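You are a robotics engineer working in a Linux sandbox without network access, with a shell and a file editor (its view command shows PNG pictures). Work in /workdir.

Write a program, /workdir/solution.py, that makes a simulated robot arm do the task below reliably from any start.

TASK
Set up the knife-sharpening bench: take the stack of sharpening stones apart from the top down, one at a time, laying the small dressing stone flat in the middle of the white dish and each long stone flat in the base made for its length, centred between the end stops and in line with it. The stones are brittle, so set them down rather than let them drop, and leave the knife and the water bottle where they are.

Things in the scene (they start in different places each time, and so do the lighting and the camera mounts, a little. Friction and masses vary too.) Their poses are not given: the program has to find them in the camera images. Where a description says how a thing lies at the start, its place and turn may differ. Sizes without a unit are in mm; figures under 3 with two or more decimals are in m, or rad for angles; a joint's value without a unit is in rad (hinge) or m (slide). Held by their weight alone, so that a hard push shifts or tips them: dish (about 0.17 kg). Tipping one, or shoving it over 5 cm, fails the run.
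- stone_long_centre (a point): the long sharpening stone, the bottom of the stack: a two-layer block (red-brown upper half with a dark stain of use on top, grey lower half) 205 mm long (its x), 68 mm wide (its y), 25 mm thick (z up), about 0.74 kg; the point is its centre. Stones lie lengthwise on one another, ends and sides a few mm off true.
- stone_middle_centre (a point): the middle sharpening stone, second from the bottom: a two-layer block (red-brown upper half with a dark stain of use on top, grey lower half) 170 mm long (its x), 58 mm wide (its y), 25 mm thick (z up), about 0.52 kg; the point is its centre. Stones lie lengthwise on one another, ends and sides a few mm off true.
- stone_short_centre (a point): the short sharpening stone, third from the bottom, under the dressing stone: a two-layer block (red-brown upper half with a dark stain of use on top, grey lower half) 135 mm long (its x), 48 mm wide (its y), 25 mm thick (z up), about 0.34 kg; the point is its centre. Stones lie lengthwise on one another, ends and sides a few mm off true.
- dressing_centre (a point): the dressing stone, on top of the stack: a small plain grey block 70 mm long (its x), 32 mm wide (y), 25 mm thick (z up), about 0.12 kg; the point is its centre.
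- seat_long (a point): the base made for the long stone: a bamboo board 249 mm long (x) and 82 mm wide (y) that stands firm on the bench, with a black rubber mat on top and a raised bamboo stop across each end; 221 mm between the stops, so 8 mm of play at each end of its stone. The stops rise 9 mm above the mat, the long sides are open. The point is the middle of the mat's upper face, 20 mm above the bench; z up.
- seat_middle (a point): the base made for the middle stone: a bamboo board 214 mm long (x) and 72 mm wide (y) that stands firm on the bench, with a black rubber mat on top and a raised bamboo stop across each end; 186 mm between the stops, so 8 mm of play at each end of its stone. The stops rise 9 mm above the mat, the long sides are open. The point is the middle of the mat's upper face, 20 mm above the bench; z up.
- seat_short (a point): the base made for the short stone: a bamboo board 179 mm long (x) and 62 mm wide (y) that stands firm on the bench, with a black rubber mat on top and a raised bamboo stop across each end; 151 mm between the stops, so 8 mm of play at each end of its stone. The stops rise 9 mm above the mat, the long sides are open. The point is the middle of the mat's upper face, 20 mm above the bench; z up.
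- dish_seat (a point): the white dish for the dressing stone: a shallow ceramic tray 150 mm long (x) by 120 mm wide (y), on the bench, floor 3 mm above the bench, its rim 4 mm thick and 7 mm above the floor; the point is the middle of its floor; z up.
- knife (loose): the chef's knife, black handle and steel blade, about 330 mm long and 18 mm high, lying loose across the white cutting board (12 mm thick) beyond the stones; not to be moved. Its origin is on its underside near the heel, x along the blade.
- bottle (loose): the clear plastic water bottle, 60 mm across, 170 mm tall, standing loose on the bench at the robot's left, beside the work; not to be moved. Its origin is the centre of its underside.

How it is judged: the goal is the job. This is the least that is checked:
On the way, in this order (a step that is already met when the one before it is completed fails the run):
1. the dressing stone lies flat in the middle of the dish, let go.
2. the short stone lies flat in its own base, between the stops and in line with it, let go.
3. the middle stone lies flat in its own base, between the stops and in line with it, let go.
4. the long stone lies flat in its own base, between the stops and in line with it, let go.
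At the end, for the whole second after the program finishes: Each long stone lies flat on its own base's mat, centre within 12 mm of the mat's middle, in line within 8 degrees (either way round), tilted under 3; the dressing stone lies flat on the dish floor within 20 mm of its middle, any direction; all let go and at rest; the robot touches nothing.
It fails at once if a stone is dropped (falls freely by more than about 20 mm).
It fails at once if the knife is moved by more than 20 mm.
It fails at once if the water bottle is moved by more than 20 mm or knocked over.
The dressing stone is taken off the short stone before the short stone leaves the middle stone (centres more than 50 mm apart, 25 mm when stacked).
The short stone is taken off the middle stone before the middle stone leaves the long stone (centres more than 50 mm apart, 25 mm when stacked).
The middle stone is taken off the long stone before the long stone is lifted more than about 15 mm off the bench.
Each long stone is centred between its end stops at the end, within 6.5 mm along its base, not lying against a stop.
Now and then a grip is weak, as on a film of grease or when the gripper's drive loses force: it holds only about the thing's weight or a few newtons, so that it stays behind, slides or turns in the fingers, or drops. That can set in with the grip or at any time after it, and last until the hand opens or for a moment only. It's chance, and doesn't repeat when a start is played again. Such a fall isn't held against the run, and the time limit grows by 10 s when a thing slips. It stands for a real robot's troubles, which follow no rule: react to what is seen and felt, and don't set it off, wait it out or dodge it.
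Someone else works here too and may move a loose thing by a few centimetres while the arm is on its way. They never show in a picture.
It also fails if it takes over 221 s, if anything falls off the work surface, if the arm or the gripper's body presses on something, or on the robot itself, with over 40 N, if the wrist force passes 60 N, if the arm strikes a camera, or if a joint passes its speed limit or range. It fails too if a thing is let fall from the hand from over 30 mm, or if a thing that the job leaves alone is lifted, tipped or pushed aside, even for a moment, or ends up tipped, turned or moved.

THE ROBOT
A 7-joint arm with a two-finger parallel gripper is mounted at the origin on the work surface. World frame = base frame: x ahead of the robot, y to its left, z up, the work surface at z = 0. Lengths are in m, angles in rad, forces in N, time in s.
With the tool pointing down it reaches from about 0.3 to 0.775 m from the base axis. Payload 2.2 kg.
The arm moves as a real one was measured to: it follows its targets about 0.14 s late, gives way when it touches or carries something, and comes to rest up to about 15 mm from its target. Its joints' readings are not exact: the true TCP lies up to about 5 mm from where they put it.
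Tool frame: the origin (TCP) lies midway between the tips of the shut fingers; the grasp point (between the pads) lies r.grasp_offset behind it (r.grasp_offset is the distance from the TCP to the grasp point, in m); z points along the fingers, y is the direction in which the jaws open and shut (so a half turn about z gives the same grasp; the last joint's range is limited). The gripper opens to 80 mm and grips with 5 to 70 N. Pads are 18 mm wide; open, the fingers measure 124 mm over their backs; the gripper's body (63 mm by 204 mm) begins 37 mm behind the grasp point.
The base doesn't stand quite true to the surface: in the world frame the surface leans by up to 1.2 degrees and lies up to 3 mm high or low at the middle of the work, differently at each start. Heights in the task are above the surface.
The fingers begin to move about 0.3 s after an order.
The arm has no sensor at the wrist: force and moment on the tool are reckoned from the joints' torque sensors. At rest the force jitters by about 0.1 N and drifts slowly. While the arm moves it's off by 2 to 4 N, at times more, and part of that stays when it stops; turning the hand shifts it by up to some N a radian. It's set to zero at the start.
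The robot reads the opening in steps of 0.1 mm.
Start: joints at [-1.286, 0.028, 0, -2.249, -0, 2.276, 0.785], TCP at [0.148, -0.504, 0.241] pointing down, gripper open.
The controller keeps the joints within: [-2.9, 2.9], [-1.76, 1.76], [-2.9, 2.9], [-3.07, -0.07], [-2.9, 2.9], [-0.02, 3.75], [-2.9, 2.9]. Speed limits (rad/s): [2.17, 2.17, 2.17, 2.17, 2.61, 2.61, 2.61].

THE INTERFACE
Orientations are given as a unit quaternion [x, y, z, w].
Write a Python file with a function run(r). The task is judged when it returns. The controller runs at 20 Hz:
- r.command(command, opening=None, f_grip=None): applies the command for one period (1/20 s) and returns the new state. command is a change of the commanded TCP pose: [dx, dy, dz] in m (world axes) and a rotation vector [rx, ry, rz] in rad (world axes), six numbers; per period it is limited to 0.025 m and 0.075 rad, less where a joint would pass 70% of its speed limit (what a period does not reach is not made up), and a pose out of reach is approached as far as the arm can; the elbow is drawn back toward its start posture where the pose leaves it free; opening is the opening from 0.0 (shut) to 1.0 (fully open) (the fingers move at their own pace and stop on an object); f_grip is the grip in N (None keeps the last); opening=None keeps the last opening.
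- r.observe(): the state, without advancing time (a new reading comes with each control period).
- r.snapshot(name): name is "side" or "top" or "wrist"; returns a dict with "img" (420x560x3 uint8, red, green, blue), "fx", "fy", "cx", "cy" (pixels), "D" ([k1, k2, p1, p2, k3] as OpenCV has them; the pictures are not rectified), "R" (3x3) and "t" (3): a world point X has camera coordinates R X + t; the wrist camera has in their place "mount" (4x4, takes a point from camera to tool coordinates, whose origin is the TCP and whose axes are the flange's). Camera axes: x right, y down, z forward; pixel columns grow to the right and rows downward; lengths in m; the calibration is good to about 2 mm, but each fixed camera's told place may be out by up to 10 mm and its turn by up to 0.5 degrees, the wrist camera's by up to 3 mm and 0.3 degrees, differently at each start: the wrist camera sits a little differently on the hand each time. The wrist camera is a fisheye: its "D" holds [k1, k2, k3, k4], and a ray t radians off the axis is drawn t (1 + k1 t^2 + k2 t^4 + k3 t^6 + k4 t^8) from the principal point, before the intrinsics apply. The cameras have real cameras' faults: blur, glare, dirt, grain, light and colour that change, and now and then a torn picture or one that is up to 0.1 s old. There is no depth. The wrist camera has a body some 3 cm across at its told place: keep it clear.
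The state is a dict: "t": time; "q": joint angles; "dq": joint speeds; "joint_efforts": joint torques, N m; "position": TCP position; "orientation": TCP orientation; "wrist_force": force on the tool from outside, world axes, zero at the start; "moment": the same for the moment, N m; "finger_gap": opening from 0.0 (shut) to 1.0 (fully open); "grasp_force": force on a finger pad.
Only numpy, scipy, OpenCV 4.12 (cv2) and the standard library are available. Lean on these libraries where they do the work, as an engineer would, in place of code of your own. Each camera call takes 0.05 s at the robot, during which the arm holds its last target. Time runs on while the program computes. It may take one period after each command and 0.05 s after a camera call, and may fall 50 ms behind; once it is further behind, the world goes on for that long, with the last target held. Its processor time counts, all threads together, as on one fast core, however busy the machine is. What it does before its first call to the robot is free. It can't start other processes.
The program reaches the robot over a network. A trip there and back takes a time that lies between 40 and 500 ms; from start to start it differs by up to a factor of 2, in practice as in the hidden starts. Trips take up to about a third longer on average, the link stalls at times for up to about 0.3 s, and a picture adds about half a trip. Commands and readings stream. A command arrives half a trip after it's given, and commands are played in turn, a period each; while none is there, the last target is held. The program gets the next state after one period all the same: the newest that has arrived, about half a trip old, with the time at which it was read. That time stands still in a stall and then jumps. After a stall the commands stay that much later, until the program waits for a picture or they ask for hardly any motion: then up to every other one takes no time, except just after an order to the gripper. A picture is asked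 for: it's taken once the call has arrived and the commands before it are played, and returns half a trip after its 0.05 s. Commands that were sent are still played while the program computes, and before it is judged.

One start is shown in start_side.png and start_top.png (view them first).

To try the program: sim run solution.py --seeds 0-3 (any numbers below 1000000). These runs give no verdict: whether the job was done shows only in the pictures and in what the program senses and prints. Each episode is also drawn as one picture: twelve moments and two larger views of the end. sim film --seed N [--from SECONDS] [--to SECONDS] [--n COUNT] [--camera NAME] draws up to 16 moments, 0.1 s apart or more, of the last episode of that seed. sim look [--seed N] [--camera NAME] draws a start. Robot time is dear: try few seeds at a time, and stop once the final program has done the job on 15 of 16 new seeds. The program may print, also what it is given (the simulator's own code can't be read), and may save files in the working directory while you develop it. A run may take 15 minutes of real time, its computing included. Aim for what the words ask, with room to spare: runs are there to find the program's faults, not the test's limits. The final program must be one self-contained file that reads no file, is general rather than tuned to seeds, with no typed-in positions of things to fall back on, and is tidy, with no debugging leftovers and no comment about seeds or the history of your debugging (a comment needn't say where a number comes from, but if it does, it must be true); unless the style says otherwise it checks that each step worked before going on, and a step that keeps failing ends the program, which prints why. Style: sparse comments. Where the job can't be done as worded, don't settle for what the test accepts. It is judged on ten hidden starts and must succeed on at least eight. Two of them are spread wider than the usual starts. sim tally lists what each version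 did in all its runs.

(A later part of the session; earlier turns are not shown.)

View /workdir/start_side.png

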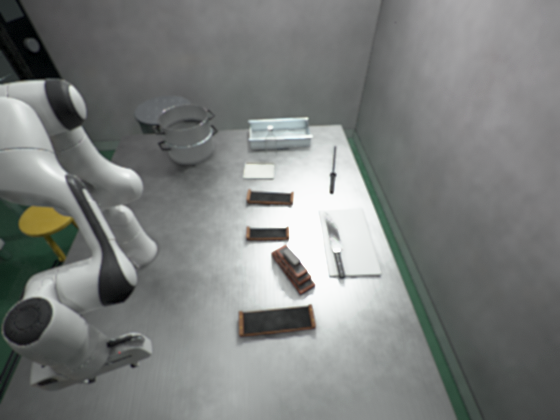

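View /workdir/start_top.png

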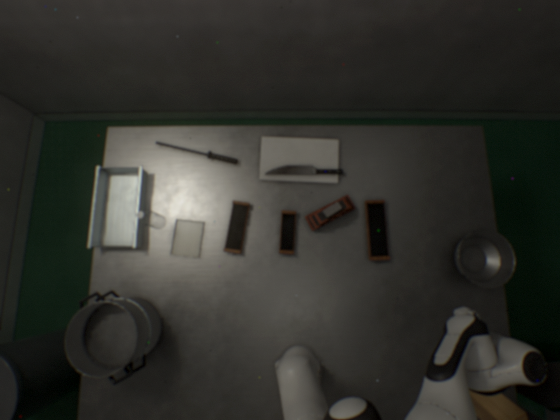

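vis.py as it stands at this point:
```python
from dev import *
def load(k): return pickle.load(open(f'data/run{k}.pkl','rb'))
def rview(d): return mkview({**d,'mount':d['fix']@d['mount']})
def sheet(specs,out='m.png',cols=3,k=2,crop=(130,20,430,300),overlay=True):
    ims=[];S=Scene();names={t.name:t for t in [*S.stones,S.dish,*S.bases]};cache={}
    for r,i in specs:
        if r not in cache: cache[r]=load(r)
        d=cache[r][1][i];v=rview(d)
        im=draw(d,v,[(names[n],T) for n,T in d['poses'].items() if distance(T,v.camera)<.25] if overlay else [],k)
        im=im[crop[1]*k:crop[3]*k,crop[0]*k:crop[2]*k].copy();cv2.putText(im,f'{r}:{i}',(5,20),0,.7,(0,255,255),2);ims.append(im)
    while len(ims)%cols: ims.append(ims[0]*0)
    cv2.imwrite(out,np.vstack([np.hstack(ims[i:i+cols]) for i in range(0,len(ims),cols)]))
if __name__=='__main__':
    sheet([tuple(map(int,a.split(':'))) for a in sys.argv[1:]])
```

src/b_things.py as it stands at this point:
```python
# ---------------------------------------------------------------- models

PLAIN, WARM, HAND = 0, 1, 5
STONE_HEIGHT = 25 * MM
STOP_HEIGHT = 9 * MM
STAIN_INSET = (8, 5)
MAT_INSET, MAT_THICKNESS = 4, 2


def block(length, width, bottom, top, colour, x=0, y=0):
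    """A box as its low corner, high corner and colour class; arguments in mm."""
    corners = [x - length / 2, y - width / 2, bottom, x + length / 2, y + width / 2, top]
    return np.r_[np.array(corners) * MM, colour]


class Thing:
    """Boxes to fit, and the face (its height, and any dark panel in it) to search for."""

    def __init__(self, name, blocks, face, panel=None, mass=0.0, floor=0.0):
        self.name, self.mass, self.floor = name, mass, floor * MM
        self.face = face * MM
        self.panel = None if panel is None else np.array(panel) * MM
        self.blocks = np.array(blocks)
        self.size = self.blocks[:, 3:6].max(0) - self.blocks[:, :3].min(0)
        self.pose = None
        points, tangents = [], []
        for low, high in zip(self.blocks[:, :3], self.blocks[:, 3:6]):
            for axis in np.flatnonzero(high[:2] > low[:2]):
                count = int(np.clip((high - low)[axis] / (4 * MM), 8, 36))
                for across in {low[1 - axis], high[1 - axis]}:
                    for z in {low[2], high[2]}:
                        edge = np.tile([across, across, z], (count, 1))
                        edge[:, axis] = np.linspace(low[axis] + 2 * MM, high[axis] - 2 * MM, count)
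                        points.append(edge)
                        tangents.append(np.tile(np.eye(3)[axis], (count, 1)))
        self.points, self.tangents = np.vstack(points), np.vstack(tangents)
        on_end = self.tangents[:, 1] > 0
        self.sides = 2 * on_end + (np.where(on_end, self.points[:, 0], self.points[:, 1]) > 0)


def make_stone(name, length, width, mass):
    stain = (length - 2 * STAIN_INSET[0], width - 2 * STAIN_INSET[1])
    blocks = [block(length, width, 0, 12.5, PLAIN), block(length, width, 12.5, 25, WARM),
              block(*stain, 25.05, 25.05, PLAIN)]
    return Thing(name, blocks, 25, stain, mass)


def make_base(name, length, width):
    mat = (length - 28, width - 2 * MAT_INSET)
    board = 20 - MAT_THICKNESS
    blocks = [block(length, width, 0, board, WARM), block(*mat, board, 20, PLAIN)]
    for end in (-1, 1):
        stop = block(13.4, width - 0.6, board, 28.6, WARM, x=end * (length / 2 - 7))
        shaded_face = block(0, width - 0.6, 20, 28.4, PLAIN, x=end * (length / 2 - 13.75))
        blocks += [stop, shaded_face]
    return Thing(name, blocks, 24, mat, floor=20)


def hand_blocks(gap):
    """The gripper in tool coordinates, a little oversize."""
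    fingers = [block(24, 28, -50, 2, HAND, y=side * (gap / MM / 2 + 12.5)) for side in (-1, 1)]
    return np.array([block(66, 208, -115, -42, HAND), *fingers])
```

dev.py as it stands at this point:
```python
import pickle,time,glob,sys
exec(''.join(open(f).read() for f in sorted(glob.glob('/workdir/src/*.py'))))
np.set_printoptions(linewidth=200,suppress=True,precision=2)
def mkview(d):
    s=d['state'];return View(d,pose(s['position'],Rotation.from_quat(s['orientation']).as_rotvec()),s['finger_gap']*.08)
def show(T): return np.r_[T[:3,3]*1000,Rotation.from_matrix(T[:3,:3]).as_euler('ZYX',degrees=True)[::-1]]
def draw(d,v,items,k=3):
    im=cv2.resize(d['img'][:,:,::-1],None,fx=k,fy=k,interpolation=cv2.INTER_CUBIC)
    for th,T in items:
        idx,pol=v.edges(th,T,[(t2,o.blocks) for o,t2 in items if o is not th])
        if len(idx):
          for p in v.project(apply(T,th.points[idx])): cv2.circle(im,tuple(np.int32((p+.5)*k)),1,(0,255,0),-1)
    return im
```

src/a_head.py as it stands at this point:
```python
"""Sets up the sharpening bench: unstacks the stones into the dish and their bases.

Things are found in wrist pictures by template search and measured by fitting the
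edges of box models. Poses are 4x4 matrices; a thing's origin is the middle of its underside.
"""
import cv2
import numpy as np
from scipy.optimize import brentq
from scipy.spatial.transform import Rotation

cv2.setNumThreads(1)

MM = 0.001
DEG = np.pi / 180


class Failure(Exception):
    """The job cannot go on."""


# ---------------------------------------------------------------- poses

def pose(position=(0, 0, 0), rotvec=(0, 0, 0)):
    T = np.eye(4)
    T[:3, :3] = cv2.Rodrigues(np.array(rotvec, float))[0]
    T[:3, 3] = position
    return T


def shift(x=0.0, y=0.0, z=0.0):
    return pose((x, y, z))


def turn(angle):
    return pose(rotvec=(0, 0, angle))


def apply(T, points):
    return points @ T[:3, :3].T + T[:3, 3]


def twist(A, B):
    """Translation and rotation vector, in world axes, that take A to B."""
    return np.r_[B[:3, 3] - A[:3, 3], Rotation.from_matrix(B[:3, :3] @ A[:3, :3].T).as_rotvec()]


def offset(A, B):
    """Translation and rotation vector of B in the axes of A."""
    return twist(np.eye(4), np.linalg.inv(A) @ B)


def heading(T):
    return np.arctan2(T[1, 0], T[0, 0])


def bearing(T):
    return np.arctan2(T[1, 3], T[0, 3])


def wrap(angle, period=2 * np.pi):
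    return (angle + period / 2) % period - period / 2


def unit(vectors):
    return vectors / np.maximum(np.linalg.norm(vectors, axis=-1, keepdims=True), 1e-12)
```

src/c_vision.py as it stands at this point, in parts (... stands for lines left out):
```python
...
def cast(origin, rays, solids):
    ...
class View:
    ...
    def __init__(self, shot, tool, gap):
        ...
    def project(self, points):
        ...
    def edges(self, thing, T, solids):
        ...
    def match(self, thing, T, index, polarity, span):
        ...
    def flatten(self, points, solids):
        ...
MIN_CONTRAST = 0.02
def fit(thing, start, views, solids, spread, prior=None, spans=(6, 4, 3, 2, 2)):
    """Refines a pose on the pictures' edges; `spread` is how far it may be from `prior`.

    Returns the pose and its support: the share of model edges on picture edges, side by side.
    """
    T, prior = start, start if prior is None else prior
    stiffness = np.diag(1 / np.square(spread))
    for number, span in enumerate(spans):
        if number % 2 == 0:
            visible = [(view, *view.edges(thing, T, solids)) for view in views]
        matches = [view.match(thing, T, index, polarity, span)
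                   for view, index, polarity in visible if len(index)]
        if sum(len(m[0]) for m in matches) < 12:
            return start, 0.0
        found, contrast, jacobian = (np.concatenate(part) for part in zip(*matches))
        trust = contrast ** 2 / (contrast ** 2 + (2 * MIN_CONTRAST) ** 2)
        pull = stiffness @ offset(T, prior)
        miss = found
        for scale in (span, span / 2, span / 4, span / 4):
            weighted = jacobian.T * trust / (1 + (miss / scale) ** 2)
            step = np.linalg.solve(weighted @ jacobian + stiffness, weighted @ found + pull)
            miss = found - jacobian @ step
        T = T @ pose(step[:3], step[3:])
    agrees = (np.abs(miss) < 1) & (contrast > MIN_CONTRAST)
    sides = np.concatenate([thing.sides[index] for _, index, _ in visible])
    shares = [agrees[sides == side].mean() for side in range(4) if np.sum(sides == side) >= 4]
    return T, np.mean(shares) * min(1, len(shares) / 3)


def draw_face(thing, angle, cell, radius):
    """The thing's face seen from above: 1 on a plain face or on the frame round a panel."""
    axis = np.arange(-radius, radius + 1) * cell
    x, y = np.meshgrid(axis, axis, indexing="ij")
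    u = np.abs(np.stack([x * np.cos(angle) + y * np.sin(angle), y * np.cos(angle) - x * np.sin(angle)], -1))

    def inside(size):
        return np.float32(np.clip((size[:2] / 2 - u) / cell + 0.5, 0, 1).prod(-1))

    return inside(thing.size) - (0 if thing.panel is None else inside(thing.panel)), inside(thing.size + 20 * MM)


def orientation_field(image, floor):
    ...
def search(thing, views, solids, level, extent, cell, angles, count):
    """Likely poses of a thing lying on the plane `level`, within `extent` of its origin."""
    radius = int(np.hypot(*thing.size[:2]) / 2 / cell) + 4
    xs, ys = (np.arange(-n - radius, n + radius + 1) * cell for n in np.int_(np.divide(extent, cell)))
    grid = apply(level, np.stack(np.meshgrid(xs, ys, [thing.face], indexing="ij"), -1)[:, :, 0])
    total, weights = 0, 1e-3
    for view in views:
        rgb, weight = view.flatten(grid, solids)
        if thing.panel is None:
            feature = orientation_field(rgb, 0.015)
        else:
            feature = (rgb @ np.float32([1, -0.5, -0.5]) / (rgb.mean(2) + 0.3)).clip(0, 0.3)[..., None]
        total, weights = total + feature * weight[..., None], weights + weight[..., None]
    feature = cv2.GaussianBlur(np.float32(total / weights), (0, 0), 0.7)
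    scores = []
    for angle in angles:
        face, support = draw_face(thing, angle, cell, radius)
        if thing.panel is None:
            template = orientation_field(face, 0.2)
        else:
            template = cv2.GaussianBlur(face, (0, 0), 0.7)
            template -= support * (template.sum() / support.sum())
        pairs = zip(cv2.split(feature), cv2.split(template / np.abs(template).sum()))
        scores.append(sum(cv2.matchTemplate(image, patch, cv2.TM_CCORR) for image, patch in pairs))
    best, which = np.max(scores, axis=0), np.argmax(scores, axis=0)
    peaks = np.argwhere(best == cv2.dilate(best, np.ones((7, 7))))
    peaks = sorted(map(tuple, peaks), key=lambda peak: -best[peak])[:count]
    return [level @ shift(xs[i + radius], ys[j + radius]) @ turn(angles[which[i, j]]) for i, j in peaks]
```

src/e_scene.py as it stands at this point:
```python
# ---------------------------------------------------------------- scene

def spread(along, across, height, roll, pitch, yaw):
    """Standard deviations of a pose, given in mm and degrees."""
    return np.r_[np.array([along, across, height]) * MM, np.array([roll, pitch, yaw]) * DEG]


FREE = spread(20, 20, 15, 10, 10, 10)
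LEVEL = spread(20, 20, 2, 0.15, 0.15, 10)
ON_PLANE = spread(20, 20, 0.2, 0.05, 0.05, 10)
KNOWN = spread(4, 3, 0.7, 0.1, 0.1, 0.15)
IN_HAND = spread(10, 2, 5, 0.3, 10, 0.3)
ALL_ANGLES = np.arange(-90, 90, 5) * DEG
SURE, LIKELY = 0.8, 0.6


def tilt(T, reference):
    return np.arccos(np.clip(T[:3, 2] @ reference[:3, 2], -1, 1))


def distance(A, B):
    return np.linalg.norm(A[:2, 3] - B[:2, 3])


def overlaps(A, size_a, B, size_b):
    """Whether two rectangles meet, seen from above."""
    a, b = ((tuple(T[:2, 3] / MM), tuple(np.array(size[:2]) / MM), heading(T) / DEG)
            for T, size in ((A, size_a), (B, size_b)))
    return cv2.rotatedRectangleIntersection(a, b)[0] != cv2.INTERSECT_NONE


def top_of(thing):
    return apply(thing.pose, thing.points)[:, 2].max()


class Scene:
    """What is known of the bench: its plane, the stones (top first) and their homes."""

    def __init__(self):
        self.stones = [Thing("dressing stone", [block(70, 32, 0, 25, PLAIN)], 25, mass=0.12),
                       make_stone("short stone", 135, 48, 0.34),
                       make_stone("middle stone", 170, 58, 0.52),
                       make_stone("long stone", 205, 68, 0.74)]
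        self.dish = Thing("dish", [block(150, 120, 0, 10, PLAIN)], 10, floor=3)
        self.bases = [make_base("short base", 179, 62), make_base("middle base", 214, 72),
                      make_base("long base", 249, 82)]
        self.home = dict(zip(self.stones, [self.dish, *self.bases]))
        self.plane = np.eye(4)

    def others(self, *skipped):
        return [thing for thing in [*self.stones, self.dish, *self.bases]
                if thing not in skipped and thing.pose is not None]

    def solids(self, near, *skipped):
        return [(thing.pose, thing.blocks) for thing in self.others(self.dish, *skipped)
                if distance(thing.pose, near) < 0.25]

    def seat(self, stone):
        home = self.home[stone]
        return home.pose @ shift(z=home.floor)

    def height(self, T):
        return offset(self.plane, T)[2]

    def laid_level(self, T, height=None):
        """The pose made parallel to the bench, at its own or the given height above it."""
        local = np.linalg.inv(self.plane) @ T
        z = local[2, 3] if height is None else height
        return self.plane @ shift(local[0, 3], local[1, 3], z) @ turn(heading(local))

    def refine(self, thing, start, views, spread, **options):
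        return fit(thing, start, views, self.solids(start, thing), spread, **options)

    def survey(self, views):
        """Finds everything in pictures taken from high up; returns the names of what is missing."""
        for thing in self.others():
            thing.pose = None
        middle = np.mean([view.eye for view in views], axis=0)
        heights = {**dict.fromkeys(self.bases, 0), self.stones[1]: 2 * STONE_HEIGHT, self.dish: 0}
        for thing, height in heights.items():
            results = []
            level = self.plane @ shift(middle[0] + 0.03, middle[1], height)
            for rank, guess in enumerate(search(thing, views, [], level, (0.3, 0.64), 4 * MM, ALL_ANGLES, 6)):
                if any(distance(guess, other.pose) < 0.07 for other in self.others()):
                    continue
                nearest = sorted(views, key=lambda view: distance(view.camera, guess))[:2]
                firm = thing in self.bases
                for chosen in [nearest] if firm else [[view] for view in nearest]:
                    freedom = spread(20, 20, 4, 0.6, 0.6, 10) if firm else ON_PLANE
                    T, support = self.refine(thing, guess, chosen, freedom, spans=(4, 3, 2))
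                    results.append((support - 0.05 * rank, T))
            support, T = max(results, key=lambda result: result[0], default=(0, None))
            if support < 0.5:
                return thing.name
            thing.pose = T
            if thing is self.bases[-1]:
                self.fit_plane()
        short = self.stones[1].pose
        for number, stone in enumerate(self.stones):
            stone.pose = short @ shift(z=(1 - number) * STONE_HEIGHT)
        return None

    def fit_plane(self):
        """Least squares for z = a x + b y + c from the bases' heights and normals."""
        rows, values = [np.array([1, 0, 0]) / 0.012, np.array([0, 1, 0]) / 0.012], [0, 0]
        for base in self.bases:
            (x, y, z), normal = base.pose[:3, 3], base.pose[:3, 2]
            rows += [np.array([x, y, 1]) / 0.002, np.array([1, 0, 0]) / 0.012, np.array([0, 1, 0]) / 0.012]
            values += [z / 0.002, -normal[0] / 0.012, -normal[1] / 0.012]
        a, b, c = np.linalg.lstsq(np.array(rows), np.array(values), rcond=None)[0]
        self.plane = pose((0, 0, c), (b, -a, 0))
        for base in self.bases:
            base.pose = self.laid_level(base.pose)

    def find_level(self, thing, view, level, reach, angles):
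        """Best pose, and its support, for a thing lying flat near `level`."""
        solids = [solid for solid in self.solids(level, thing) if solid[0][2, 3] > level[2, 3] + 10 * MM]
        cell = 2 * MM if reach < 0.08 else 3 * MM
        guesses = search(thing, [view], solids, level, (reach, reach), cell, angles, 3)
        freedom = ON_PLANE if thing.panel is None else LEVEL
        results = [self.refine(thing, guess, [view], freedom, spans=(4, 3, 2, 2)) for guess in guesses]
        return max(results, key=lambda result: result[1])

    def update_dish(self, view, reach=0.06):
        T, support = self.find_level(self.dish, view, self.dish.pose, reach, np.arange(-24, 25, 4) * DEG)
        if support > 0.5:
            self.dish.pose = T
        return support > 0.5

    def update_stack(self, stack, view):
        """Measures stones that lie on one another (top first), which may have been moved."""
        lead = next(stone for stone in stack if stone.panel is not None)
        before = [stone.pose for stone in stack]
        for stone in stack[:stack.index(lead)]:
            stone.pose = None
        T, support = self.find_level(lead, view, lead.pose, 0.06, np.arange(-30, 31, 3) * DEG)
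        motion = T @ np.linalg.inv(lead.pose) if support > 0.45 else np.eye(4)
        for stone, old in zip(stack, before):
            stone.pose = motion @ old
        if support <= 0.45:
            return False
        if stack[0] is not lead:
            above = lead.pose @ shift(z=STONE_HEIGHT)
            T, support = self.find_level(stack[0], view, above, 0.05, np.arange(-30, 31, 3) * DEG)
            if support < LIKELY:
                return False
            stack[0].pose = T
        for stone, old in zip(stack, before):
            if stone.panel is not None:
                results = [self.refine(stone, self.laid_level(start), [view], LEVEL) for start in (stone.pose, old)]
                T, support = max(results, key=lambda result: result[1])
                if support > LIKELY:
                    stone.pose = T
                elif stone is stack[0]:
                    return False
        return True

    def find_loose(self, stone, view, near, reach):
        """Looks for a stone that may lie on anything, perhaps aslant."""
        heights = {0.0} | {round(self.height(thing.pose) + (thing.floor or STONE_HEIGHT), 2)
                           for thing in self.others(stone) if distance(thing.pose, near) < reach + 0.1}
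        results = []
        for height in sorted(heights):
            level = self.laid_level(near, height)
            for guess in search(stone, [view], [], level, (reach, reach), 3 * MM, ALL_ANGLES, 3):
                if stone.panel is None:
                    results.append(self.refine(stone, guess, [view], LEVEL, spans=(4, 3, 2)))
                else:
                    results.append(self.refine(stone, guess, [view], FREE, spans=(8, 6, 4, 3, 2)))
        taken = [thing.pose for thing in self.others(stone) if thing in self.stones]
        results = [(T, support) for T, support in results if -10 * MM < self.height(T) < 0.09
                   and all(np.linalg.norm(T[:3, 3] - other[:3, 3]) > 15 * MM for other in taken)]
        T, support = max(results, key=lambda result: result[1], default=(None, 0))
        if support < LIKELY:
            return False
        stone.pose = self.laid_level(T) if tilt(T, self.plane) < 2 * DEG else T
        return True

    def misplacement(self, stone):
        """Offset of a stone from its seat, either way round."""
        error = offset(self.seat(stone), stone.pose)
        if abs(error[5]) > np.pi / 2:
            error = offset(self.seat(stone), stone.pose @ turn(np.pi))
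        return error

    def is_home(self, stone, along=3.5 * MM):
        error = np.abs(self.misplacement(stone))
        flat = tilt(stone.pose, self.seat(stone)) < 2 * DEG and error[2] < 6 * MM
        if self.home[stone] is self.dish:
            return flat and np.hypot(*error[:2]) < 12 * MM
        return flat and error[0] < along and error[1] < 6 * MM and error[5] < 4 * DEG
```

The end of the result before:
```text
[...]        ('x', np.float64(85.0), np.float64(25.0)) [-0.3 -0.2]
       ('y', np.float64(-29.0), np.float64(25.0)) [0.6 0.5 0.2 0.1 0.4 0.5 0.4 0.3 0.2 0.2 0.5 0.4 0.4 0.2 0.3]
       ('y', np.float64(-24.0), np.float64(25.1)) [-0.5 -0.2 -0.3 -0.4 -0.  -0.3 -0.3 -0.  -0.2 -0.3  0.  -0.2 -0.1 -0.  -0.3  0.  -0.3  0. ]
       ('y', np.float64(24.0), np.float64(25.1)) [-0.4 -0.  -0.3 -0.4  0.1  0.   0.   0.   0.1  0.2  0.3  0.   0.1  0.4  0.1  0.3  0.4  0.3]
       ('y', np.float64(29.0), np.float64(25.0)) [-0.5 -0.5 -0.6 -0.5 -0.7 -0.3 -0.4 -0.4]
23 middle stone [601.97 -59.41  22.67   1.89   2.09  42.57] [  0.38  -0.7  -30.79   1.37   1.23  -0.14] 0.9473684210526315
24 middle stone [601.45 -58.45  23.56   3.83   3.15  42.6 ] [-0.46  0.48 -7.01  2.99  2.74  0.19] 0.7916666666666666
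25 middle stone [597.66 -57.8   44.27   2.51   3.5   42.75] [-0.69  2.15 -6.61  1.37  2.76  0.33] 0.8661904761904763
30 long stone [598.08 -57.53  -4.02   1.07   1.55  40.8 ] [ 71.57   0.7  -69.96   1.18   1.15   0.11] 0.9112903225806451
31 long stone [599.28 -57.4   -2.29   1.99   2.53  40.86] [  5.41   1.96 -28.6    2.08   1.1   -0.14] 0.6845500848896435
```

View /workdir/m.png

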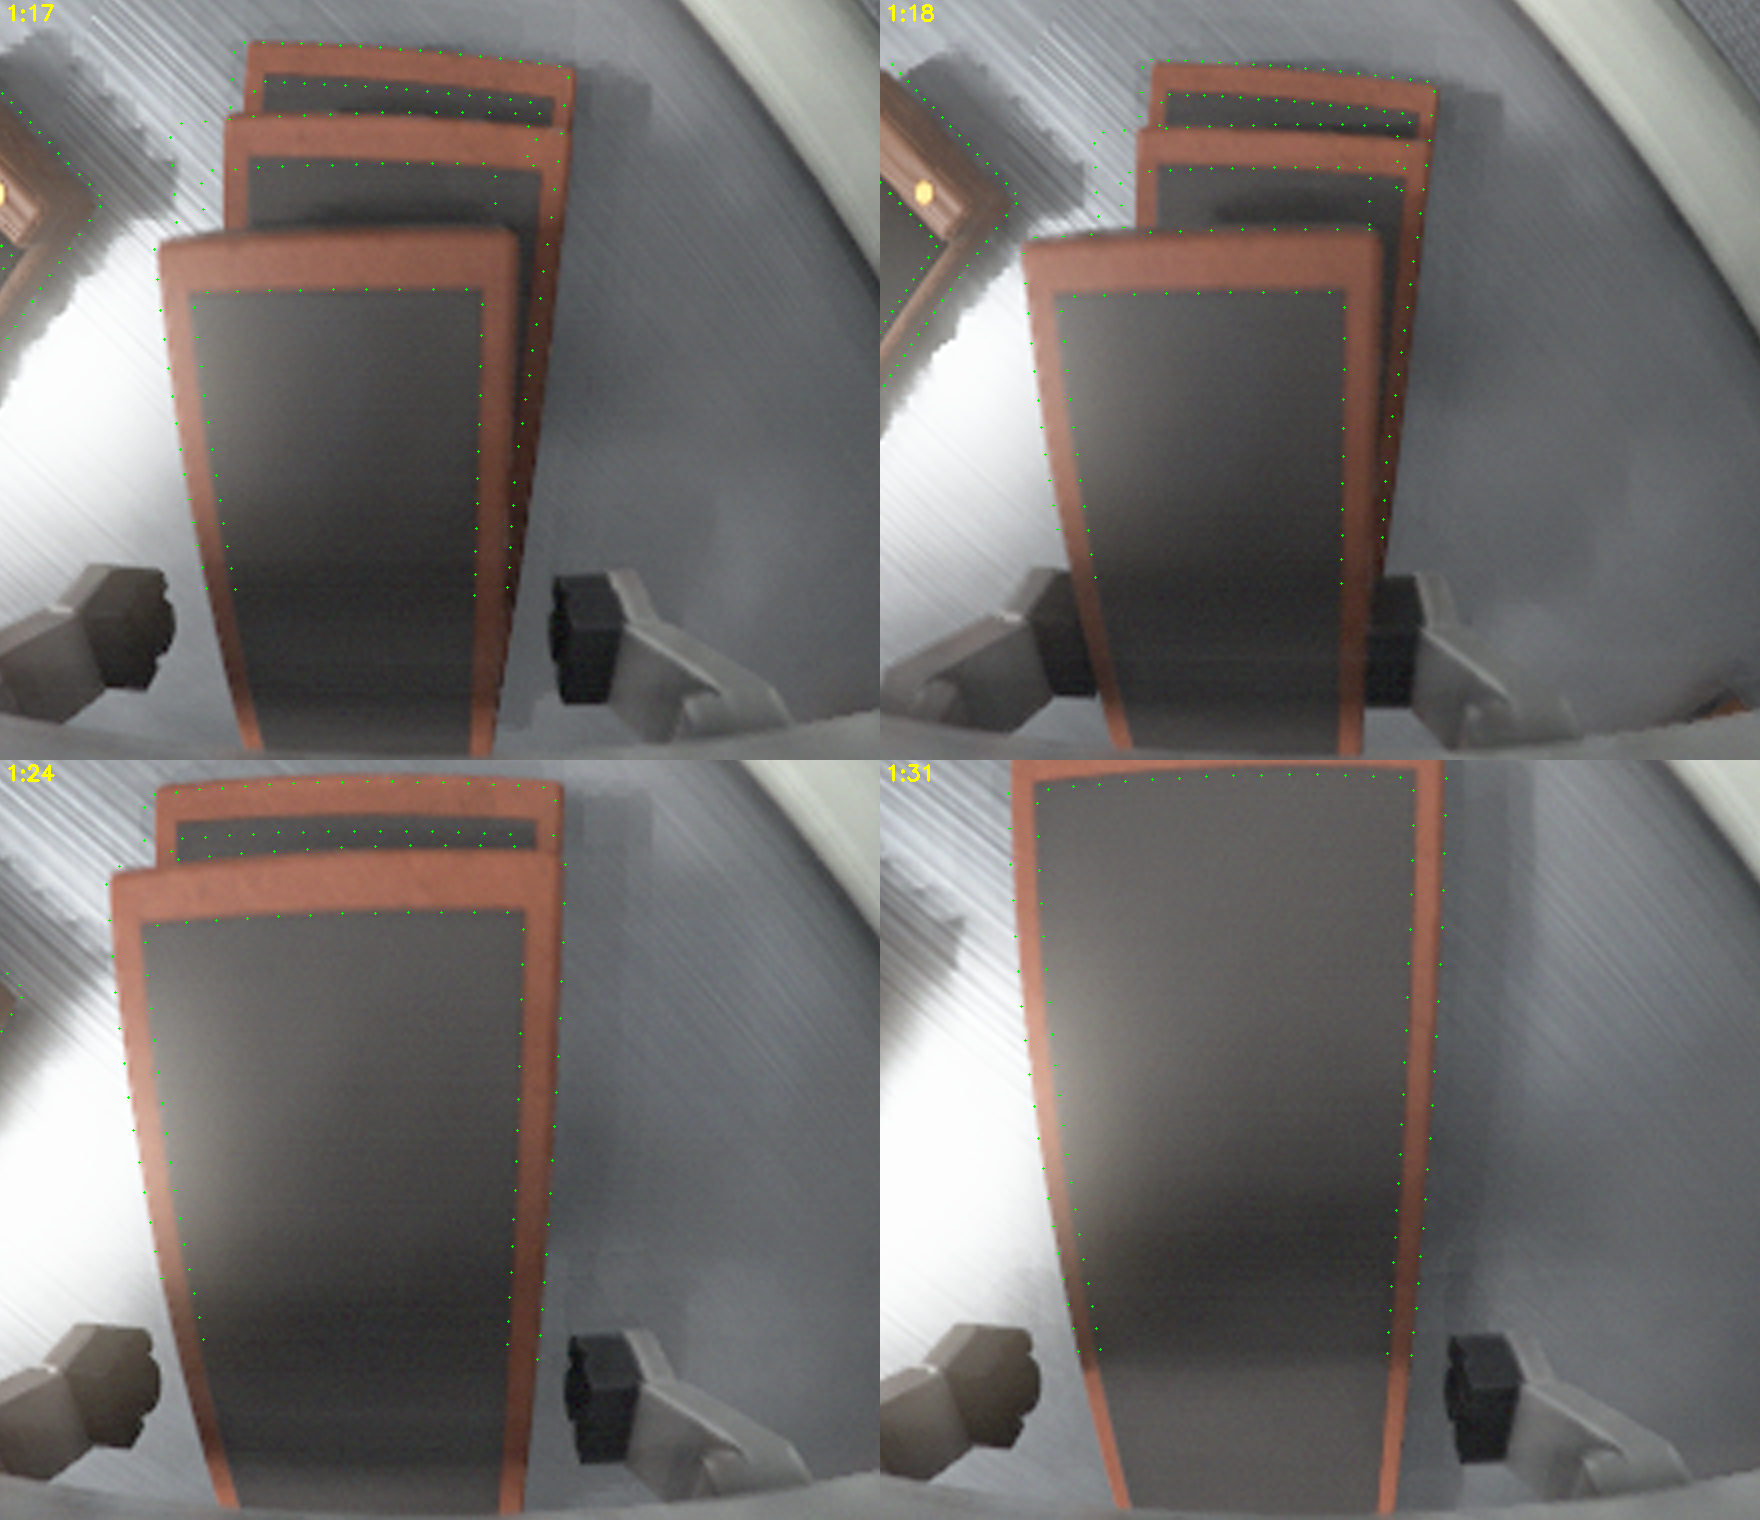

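```bash
cd /workdir; sed -i 's/block(66, 208, -115, -42, HAND)/block(66, 208, -115, -56, HAND)/' src/b_things.py; cat > t6.py <<'E'
from vis import *
from scipy.optimize import least_squares
log,sh,plane=load(1)
S=Scene();names={t.name:t for t in [*S.stones,S.dish,*S.bases]}
ms,ls=sh[22]['poses']['middle stone'],sh[30]['poses']['long stone']
obs=[]
items=[(15,'short stone'),(16,'short stone'),(17,'short stone'),(22,'middle stone'),(23,'middle stone'),(24,'middle stone'),(30,'long stone'),(31,'long stone'),(32,'long stone'),(33,'long stone'),(35,'long stone')]
for i,n in items:
    d=sh[i];v=rview(d)
    for t in names.values(): t.pose=d['poses'].get(t.name)
    if n=='short stone': names['middle stone'].pose=ms
    if n!='long stone': names['long stone'].pose=ls
    th=names[n];T,q=S.refine(th,th.pose,[v],spread(20,20,5,.3,5,5),spans=(4,3,2,2,2));print(i,n,show(T),q)
    idx,pol=v.edges(th,T,S.solids(T,th));f,c,J=v.match(th,T,idx,pol,2.5)
    P=th.points[idx];px=v.project(apply(T,P));al=unit(v.project(apply(T,P+th.tangents[idx]*1e-5))-px);nr=np.c_[-al[:,1],al[:,0]]
    ok=(c>.03)&(P[:,2]>.024)
    obs.append((n,v,T,P[ok],th.tangents[idx][ok],(px+nr*f[:,None])[ok],nr[ok],sh[i]['mount']))
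ns=['short stone','middle stone','long stone'];T0={n:next(o[2] for o in obs if o[0]==n) for n in ns}
K0=obs[0][1].K.copy();D0=obs[0][1].D.copy()
def res(x,free,pr=False):
    out=[];g=x[:18]*free
    for k,(n,v,T,P,tg,px,nr,M) in enumerate(obs):
        j=ns.index(n);o=x[18+6*j:24+6*j];e=x[36+6*k:42+6*k]
        T=T0[n]@pose(o[:3]*MM,o[3:]*DEG);cam=v.tool@pose(e[:3]*MM*.3,e[3:]*DEG*.05)@M@pose(g[5:8]*MM,g[8:11]*DEG)
        v.camera=cam;v.eye=cam[:3,3];v.K=K0+np.array([[g[0],0,g[1]],[0,g[0]+g[4],g[2]],[0,0,0]]);v.D=D0+[g[3]*.01,0,0,0]
        Q=P.copy();st=P[:,2]>.02502;en=tg[:,1]>0
        Q[en,0]+=np.sign(P[en,0])*np.where(st[en],g[11],g[13])*MM;Q[~en,1]+=np.sign(P[~en,1])*np.where(st[~en],g[12],g[14])*MM
        Q[st,2]+=g[15]*MM
        r=((v.project(apply(T,Q))-px)*nr).sum(1);out.append(r)
        if pr: print(n,[f'{np.median(r[m]):.2f}' for m in [(st==a)&(en==b)&((P[:,0] if b else P[:,1])*s>0) for a in(1,0) for b in (1,0) for s in(1,-1)] if m.any()])
    return np.r_[np.concatenate(out),x[36:]*.3,x[:18]*.03,x[8:11]*.5]
for name,fr in [('mount',[5,6,7,8,9,10]),('+geom',[5,6,7,8,9,10,11,12,13,14]),('+intr',list(range(11))),('all',list(range(15)))]:
    free=np.zeros(18);free[fr]=1
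    o=least_squares(res,np.zeros(36+6*len(obs)),args=(free,),loss='soft_l1',f_scale=.3,max_nfev=20);x=o.x
    print(name,o.cost,'intr',x[:5],'mount',x[5:11],'geom',x[11:16]);[print('  ',show(T0[n]@pose(x[18+6*j:21+6*j]*MM,x[21+6*j:24+6*j]*DEG))) for j,n in enumerate(ns)]
    if name in('+geom',): res(x,free,True)
E
OMP_NUM_THREADS=1 python3 t6.py
```

```text
15 short stone [600.39 -57.43  48.87   0.82   3.17  46.51] 0.9488636363636365
16 short stone [601.79 -58.74  47.88   0.82   1.98  46.49] 0.8842917251051894
17 short stone [601.71 -58.87  47.71   0.82   2.2   46.69] 0.8092592592592592
22 middle stone [600.99 -58.68  23.08   0.81   1.52  42.51] 0.9694055944055945
23 middle stone [602.25 -59.63  22.56   0.82   1.82  42.57] 0.9673202614379085
24 middle stone [602.17 -59.15  23.41   0.85   2.57  42.69] 0.8935185185185186
30 long stone [598.12 -57.6   -4.     0.82   1.53  40.8 ] 0.8951612903225806
31 long stone [599.36 -57.58  -2.6    0.82   2.11  40.75] 0.7207548825982005
32 long stone [599.24 -57.53  -0.85   0.85   3.28  41.13] 0.5999079983899719
33 long stone [598.2  -56.43  -3.69   0.8    1.45  40.86] 0.9112903225806451
35 long stone [599.35 -57.59  -0.75   0.86   3.12  41.07] 0.6070381231671554
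mount 154.62588220418942 intr [0. 0. 0. 0. 0.] mount [-0.2   4.35 -4.15  0.53 -0.18  1.  ] geom [ 0.  0. -0.  0. -0.]
   [601.19 -60.11  54.65  -3.63   2.19  45.57]
   [600.41 -59.37  27.75   1.01   1.55  41.57]
   [597.68 -57.19   2.41   1.51   1.88  39.9 ]
+geom 31.690918053563344 intr [0. 0. 0. 0. 0.] mount [ 0.4   1.41  0.35  0.64 -0.08  0.86] geom [ 0.39  0.36 -0.95 -0.53  0.  ]
   [602.31 -58.9   48.24  -2.25   0.69  45.61]
   [602.91 -59.55  22.85  -1.77   0.54  41.8 ]
   [599.64 -56.96  -2.82   0.48   0.94  39.99]
short stone ['0.12', '0.05', '-0.02', '0.06', '-0.06', '0.01', '-0.13']
short stone ['-0.02', '0.10', '0.11', '-0.09', '-0.32']
short stone ['0.09', '0.18', '0.11', '-0.38', '-0.16', '-0.41']
middle stone ['0.35', '0.01', '-0.08', '0.08', '-0.53', '-0.86', '0.21', '-0.19']
middle stone ['0.37', '-0.02', '0.16', '-0.42', '-0.00', '-0.14']
middle stone ['0.47', '-0.04', '0.23', '-0.41', '-0.01', '-0.13']
long stone ['-0.13', '-0.01', '0.00', '0.01', '0.20', '-0.08', '-0.04', '0.01']
long stone ['-0.13', '0.22', '-0.02', '0.02', '-0.22', '-0.00']
long stone ['-0.14', '0.24', '-0.06', '0.14', '-0.34', '0.09']
long stone ['-0.15', '0.18', '0.01', '0.10', '0.14', '0.02', '-0.14', '-0.06']
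long stone ['-0.15', '0.25', '-0.02', '0.13', '-0.32', '-0.01']
+intr 147.8014233522505 intr [ 1.04 -1.53  3.74 -5.12  3.16] mount [-4.15  8.48 -1.12 -0.79 -0.45  0.68] geom [-0.  0.  0. -0. -0.]
   [595.   -61.29  52.53  -2.51   1.75  45.95]
   [594.25 -60.44  26.09   1.65   1.1   41.95]
   [591.61 -57.71   0.9    2.22   1.02  40.19]
all 31.316716117576128 intr [ 0.49  0.02  2.5  -0.7   0.7 ] mount [ 0.69  2.28 -0.37  0.03 -0.07  0.86] geom [-0.03  0.28 -1.37 -0.62  0.  ]
   [602.7  -59.05  49.12  -2.25   0.67  45.62]
   [603.18 -59.69  23.59  -1.56   0.49  41.8 ]
   [599.91 -57.11  -2.12   0.7    0.83  39.99]
```

```bash
cd /workdir; cat > ed.py <<'E'
def sub(f,a,b):
    f='/workdir/src/'+f;s=open(f).read(); assert s.count(a)==1,(f,a,s.count(a)); open(f,'w').write(s.replace(a,b))
def between(f,a,b,new):
    f='/workdir/src/'+f;s=open(f).read(); i=s.index(a); j=s.index(b,i) if b else len(s); open(f,'w').write(s[:i]+new+s[j:])
E
python3 - <<'E'
from ed import *
between('b_things.py','PLAIN, WARM','def block','''PLAIN, WARM, HAND = 0, 1, 5
STONE_HEIGHT = 25 * MM
STOP_HEIGHT = 9 * MM


''')
between('b_things.py','class Thing','def hand_blocks','''class Thing:
    """Boxes whose edges are fitted. Warm-coloured things have a dark panel in their top face."""

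    def __init__(self, name, size, blocks, panel=None, mass=0.0, floor=None):
        self.name, self.mass, self.pose = name, mass, None
        self.size, self.blocks = np.array(size) * MM, np.array(blocks)
        self.panel = None if panel is None else np.array(panel) * MM
        self.floor = self.size[2] if floor is None else floor * MM
        edges = []
        for low, high in zip(self.blocks[:, :3], self.blocks[:, 3:6]):
            for axis in np.flatnonzero(high[:2] > low[:2]):
                count = int(np.clip((high - low)[axis] / (3 * MM), 8, 36))
                for across, z in product({low[1 - axis], high[1 - axis]}, {low[2], high[2]}):
                    edge = np.tile([across, across, z, axis, 2 * axis + (across > 0)], (count, 1))
                    edge[:, axis] = np.linspace(low[axis] + 2 * MM, high[axis] - 2 * MM, count)
                    edges.append(edge)
        edges = np.vstack(edges)
        self.points, self.tangents, self.sides = edges[:, :3], np.eye(3)[np.int_(edges[:, 3])], edges[:, 4]


def make_stone(name, length, width, mass):
    # Rounded edges make a block look a little smaller than it is.
    outline, stain = (length - 1.6, width - 1), (length - 15.2, width - 9.3)
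    blocks = [block(*outline, 0, 12.5, PLAIN), block(*outline, 12.5, 25, WARM),
              block(*stain, 25.05, 25.05, PLAIN)]
    return Thing(name, (length, width, 25), blocks, stain, mass)


def make_base(name, length, width):
    mat = (length - 28, width - 8)
    blocks = [block(length, width, 0, 18, WARM), block(*mat, 18, 20, PLAIN)]
    for end in (-1, 1):
        stop = block(13.4, width - 0.6, 18, 28.6, WARM, x=end * (length / 2 - 7))
        shaded_face = block(0, width - 0.6, 20, 28.4, PLAIN, x=end * (length / 2 - 13.75))
        blocks += [stop, shaded_face]
    return Thing(name, (length, width, 24), blocks, mat, floor=20)


''')
sub('a_head.py','import cv2\n','from itertools import product\n\nimport cv2\n')
sub('c_vision.py','[thing.face]','[thing.size[2]]')
between('c_vision.py','    agrees = (np.abs','def draw_face','''    tolerance = np.maximum(1, MM * np.linalg.norm(jacobian[:, :3], axis=1))
    agrees = (np.abs(miss) < tolerance) & (contrast > MIN_CONTRAST)
    index = np.concatenate([index for _, index, _ in visible])
    # A plain thing's lower edges are often lost in its shadow.
    counted = (thing.points[index, 2] > 0) | (thing.panel is not None)
    sides = [counted & (thing.sides[index] == side) for side in range(4)]
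    shares = [agrees[side].mean() for side in sides if side.sum() >= 4]
    return T, sum(shares) / max(3, len(shares))


''')
sub('e_scene.py','Thing("dressing stone", [block(70, 32, 0, 25, PLAIN)], 25, mass=0.12)','Thing("dressing stone", (70, 32, 25), [block(69, 31, 0, 24.5, PLAIN)], mass=0.12)')
sub('e_scene.py','Thing("dish", [block(150, 120, 0, 10, PLAIN)], 10, floor=3)','Thing("dish", (150, 120, 10), [block(149, 119, 0, 10, PLAIN)], floor=3)')
E
cat > t7.py <<'E'
from vis import *
S=Scene();names={t.name:t for t in [*S.stones,S.dish,*S.bases]}
def setup(r,i,key='poses'):
    log,sh,plane=load(r);d=sh[i];v=rview(d);S.plane=plane
    for t in names.values(): t.pose=d[key].get(t.name)
    return d,v
if __name__=='__main__':
  ims=[]
  for r,i in [(0,3),(0,4),(0,5),(0,6),(0,13),(1,3),(1,4),(1,5),(1,6),(1,11),(1,12),(1,13)]:
    d,v=setup(r,i);th=S.stones[0]
    level=S.stones[1].pose@shift(z=.025) if i<10 or r==0 else S.laid_level(th.pose,S.height(S.seat(th)))
    G=search(th,[v],[],level,(.05,.05),.002,np.arange(-30,31,3)*DEG,3)
    print(r,i)
    R=[S.refine(th,g,[v],ON_PLANE,spans=(4,3,2,2)) for g in G]
    for g,(T,q) in zip(G,R): print('   ',show(g),show(T),round(q,2))
    ims.append(draw(d,v,[(th,R[0][0])],2)[200:600,360:760])
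  cv2.imwrite('m.png',np.vstack([np.hstack(ims[i:i+4]) for i in (0,4,8)]))
  for i,n in [(15,1),(16,1),(17,1),(18,1),(19,1),(20,1),(21,1),(22,2),(24,2),(25,2),(26,2),(27,2),(28,2),(30,3),(31,3),(32,3)]:
    d,v=setup(1,i);th=S.stones[n];T,q=S.refine(th,th.pose,[v],spread(10,2,5,.3,10,1),spans=(6,4,3,2,2,2,2));print(i,n,show(T),show(DOWN@np.linalg.inv(v.tool)@T),round(q,2))
E
python3 t7.py
```

View /workdir/m.png

```text
0 3
    [400.26 316.03  80.78   0.68   0.12  38.94] [400.55 314.96  80.74   0.69   0.09  40.87] 0.93
    [390.93 308.49  80.81   0.68   0.12  38.94] [390.3  306.09  80.82   0.69   0.1   40.8 ] 0.71
    [414.26 327.34  80.75   0.68   0.12  38.94] [414.92 327.04  80.74   0.68   0.11  39.72] 0.59
0 4
    [401.52 314.47  80.76   0.68   0.12  38.94] [402.07 315.39  80.77   0.69   0.09  41.35] 0.96
    [424.85 333.33  80.7    0.68   0.15  35.94] [422.56 333.03  80.7    0.68   0.14  37.23] 0.64
    [421.85 372.04  81.03   0.68   0.12  38.94] [420.81 370.66  81.03   0.68   0.14  37.09] 0.25
0 5
    [427.66 333.03  80.67   0.68   0.12  38.94] [427.78 334.88  80.69   0.68   0.13  37.92] 0.85
    [436.7  337.76  80.63   0.68   0.12  38.94] [437.65 337.47  80.66   0.68   0.11  39.24] 0.62
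    [403.07 315.73  80.76   0.68   0.12  38.94] [402.89 315.26  80.76   0.69   0.1   40.57] 0.89
0 6
    [400.16 315.19  79.94   0.68   0.12  38.88] [400.58 314.36  79.9    0.69   0.1   40.62] 0.98
    [390.52 304.84  79.95   0.68   0.12  38.88] [388.49 303.81  79.98   0.69   0.1   40.85] 0.68
    [412.62 325.23  79.91   0.68   0.12  38.88] [413.98 325.97  79.91   0.69   0.1   40.72] 0.64
0 13
    [399.18 314.62  80.36   0.68   0.12  38.86] [399.46 313.61  80.32   0.69   0.1   40.76] 1.0
    [387.98 303.02  80.37   0.68   0.12  38.86] [386.96 302.88  80.4    0.69   0.1   40.83] 0.68
    [412.9  323.1   80.3    0.68   0.12  38.86] [412.33 324.8   80.32   0.68   0.11  40.01] 0.65
1 3
    [598.79 -53.8   73.5    0.84   0.32  46.45] [598.58 -55.5   73.44   0.84   0.3   47.71] 0.88
    [609.88 -45.03  73.4    0.84   0.32  46.45] [610.03 -43.35  73.4    0.83   0.33  46.06] 0.58
    [589.21 -66.77  73.56   0.84   0.32  46.45] [588.42 -68.18  73.57   0.85   0.27  50.  ] 0.62
1 4
    [597.41 -55.25  73.51   0.84   0.32  46.45] [598.36 -56.72  73.46   0.85   0.29  48.7 ] 0.97
    [587.83 -68.22  73.58   0.84   0.32  46.45] [586.43 -70.59  73.58   0.85   0.29  48.94] 0.66
    [609.88 -45.03  73.4    0.84   0.32  46.45] [610.51 -43.3   73.39   0.84   0.31  47.52] 0.65
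1 5
    [619.6  -37.72  73.3    0.84   0.32  46.45] [618.34 -38.36  73.29   0.83   0.34  45.26] 0.53
    [637.66 -24.53  73.12   0.8    0.41  40.45] [638.33 -23.72  73.11   0.78   0.44  38.42] 0.72
    [598.53  12.68  73.9    0.75   0.49  34.45] [598.2   12.93  73.9    0.74   0.5   33.77] 0.46
1 6
    [623.81 -36.19  73.25   0.82   0.37  43.45] [621.49 -37.24  73.28   0.82   0.37  43.17] 0.54
    [639.11 -25.91  73.09   0.77   0.45  37.45] [637.7  -25.98  73.1    0.76   0.47  36.11] 0.53
    [609.95 -47.86  73.38   0.84   0.32  46.45] [608.82 -48.3   73.39   0.85   0.29  48.53] 0.74
1 11
    [512.55 325.34   5.23   0.89  -0.07  71.66] [512.71 324.51   5.22   0.89  -0.06  71.05] 0.89
    [563.74 346.3    4.62   0.86  -0.21  80.66] [563.51 345.93   4.63   0.86  -0.22  80.96] 0.54
    [475.83 348.04   5.89   0.89  -0.07  71.66] [477.66 350.22   5.88   0.89  -0.07  71.34] 0.73
1 12
    [508.61 321.14   5.26   0.89  -0.07  71.39] [509.03 319.93   5.22   0.89  -0.05  70.39] 0.99
    [556.62 307.08   4.49   0.89  -0.07  71.39] [555.82 306.59   4.5    0.88  -0.1   73.45] 0.57
    [466.93 341.5    5.98   0.89  -0.07  71.39] [468.38 346.58   5.99   0.89  -0.07  71.59] 0.63
1 13
    [514.31 325.55   5.2    0.89  -0.07  71.39] [513.37 324.16   5.2    0.89  -0.07  71.28] 0.74
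    [478.34 350.32   5.87   0.89  -0.07  71.39] [479.13 351.97   5.87   0.89  -0.08  71.82] 0.69
    [566.24 348.16   4.6    0.88  -0.16  77.39] [565.32 347.16   4.62   0.87  -0.2   80.01] 0.69
15 1 [600.26 -57.38  47.89   0.8    1.5   46.44] [ 68.41   0.1  -69.94   0.97   1.53  -0.48] 1.0
16 1 [601.57 -58.55  47.94   0.81   1.29  46.4 ] [ -1.09   0.59 -29.29  -0.04   0.99   0.01] 1.0
17 1 [601.52 -58.45  47.52   0.8    1.24  46.48] [ 0.17 -0.35 -8.59 -0.27  1.05  0.15] 1.0
18 1 [599.53 -56.96  66.77   1.15   1.86  46.5 ] [-0.14  1.89 -8.14 -0.02  1.65  0.15] 1.0
19 1 [508.7   76.47  34.12  -0.04  -0.49  -0.13] [-0.26  1.76 -7.95 -0.02  1.9   0.17] 1.0
20 1 [514.07  77.88  27.44   0.46  -1.75  -0.36] [-0.09  1.78 -8.14 -0.03  1.59  0.09] 1.0
21 1 [513.07  77.55  18.86   0.45   1.03  -0.96] [ -1.38   0.67 -54.27   0.12   4.51  -0.14] 1.0
22 2 [600.95 -58.71  22.4    0.81   1.44  42.71] [ 69.63   0.23 -72.77   0.93   1.75  -3.15] 1.0
24 2 [602.68 -58.82  22.78   0.76   1.15  42.64] [ 0.2  -0.63 -7.76 -0.08  0.75  0.26] 1.0
25 2 [598.5  -57.39  42.58   1.09   1.07  42.43] [ 0.24  1.85 -8.28 -0.04  0.32  0.07] 1.0
26 2 [ 482.01 -488.     31.04    0.82   -0.99    1.86] [ 0.22  1.88 -8.41 -0.02  0.76  0.26] 1.0
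27 2 [ 481.99 -488.88   23.46    0.55   -0.89    1.82] [ 0.06  1.85 -8.23 -0.04  1.26  0.17] 1.0
28 2 [ 482.08 -489.28   23.52    0.58   -0.79    1.64] [-0.03  1.85 -8.25 -0.07  1.52  0.24] 1.0
30 3 [598.27 -57.59  -3.28   0.81   1.56  40.79] [ 71.68   0.53 -69.22   0.92   1.16   0.1 ] 1.0
31 3 [599.79 -57.27  -2.25   0.79   1.46  40.71] [  5.88   1.72 -28.55   0.88   0.02  -0.29] 1.0
32 3 [599.77 -56.85  -2.03   0.8    1.89  40.89] [ 0.99 -0.83 -6.56 -0.06  1.34  0.35] 1.0
```

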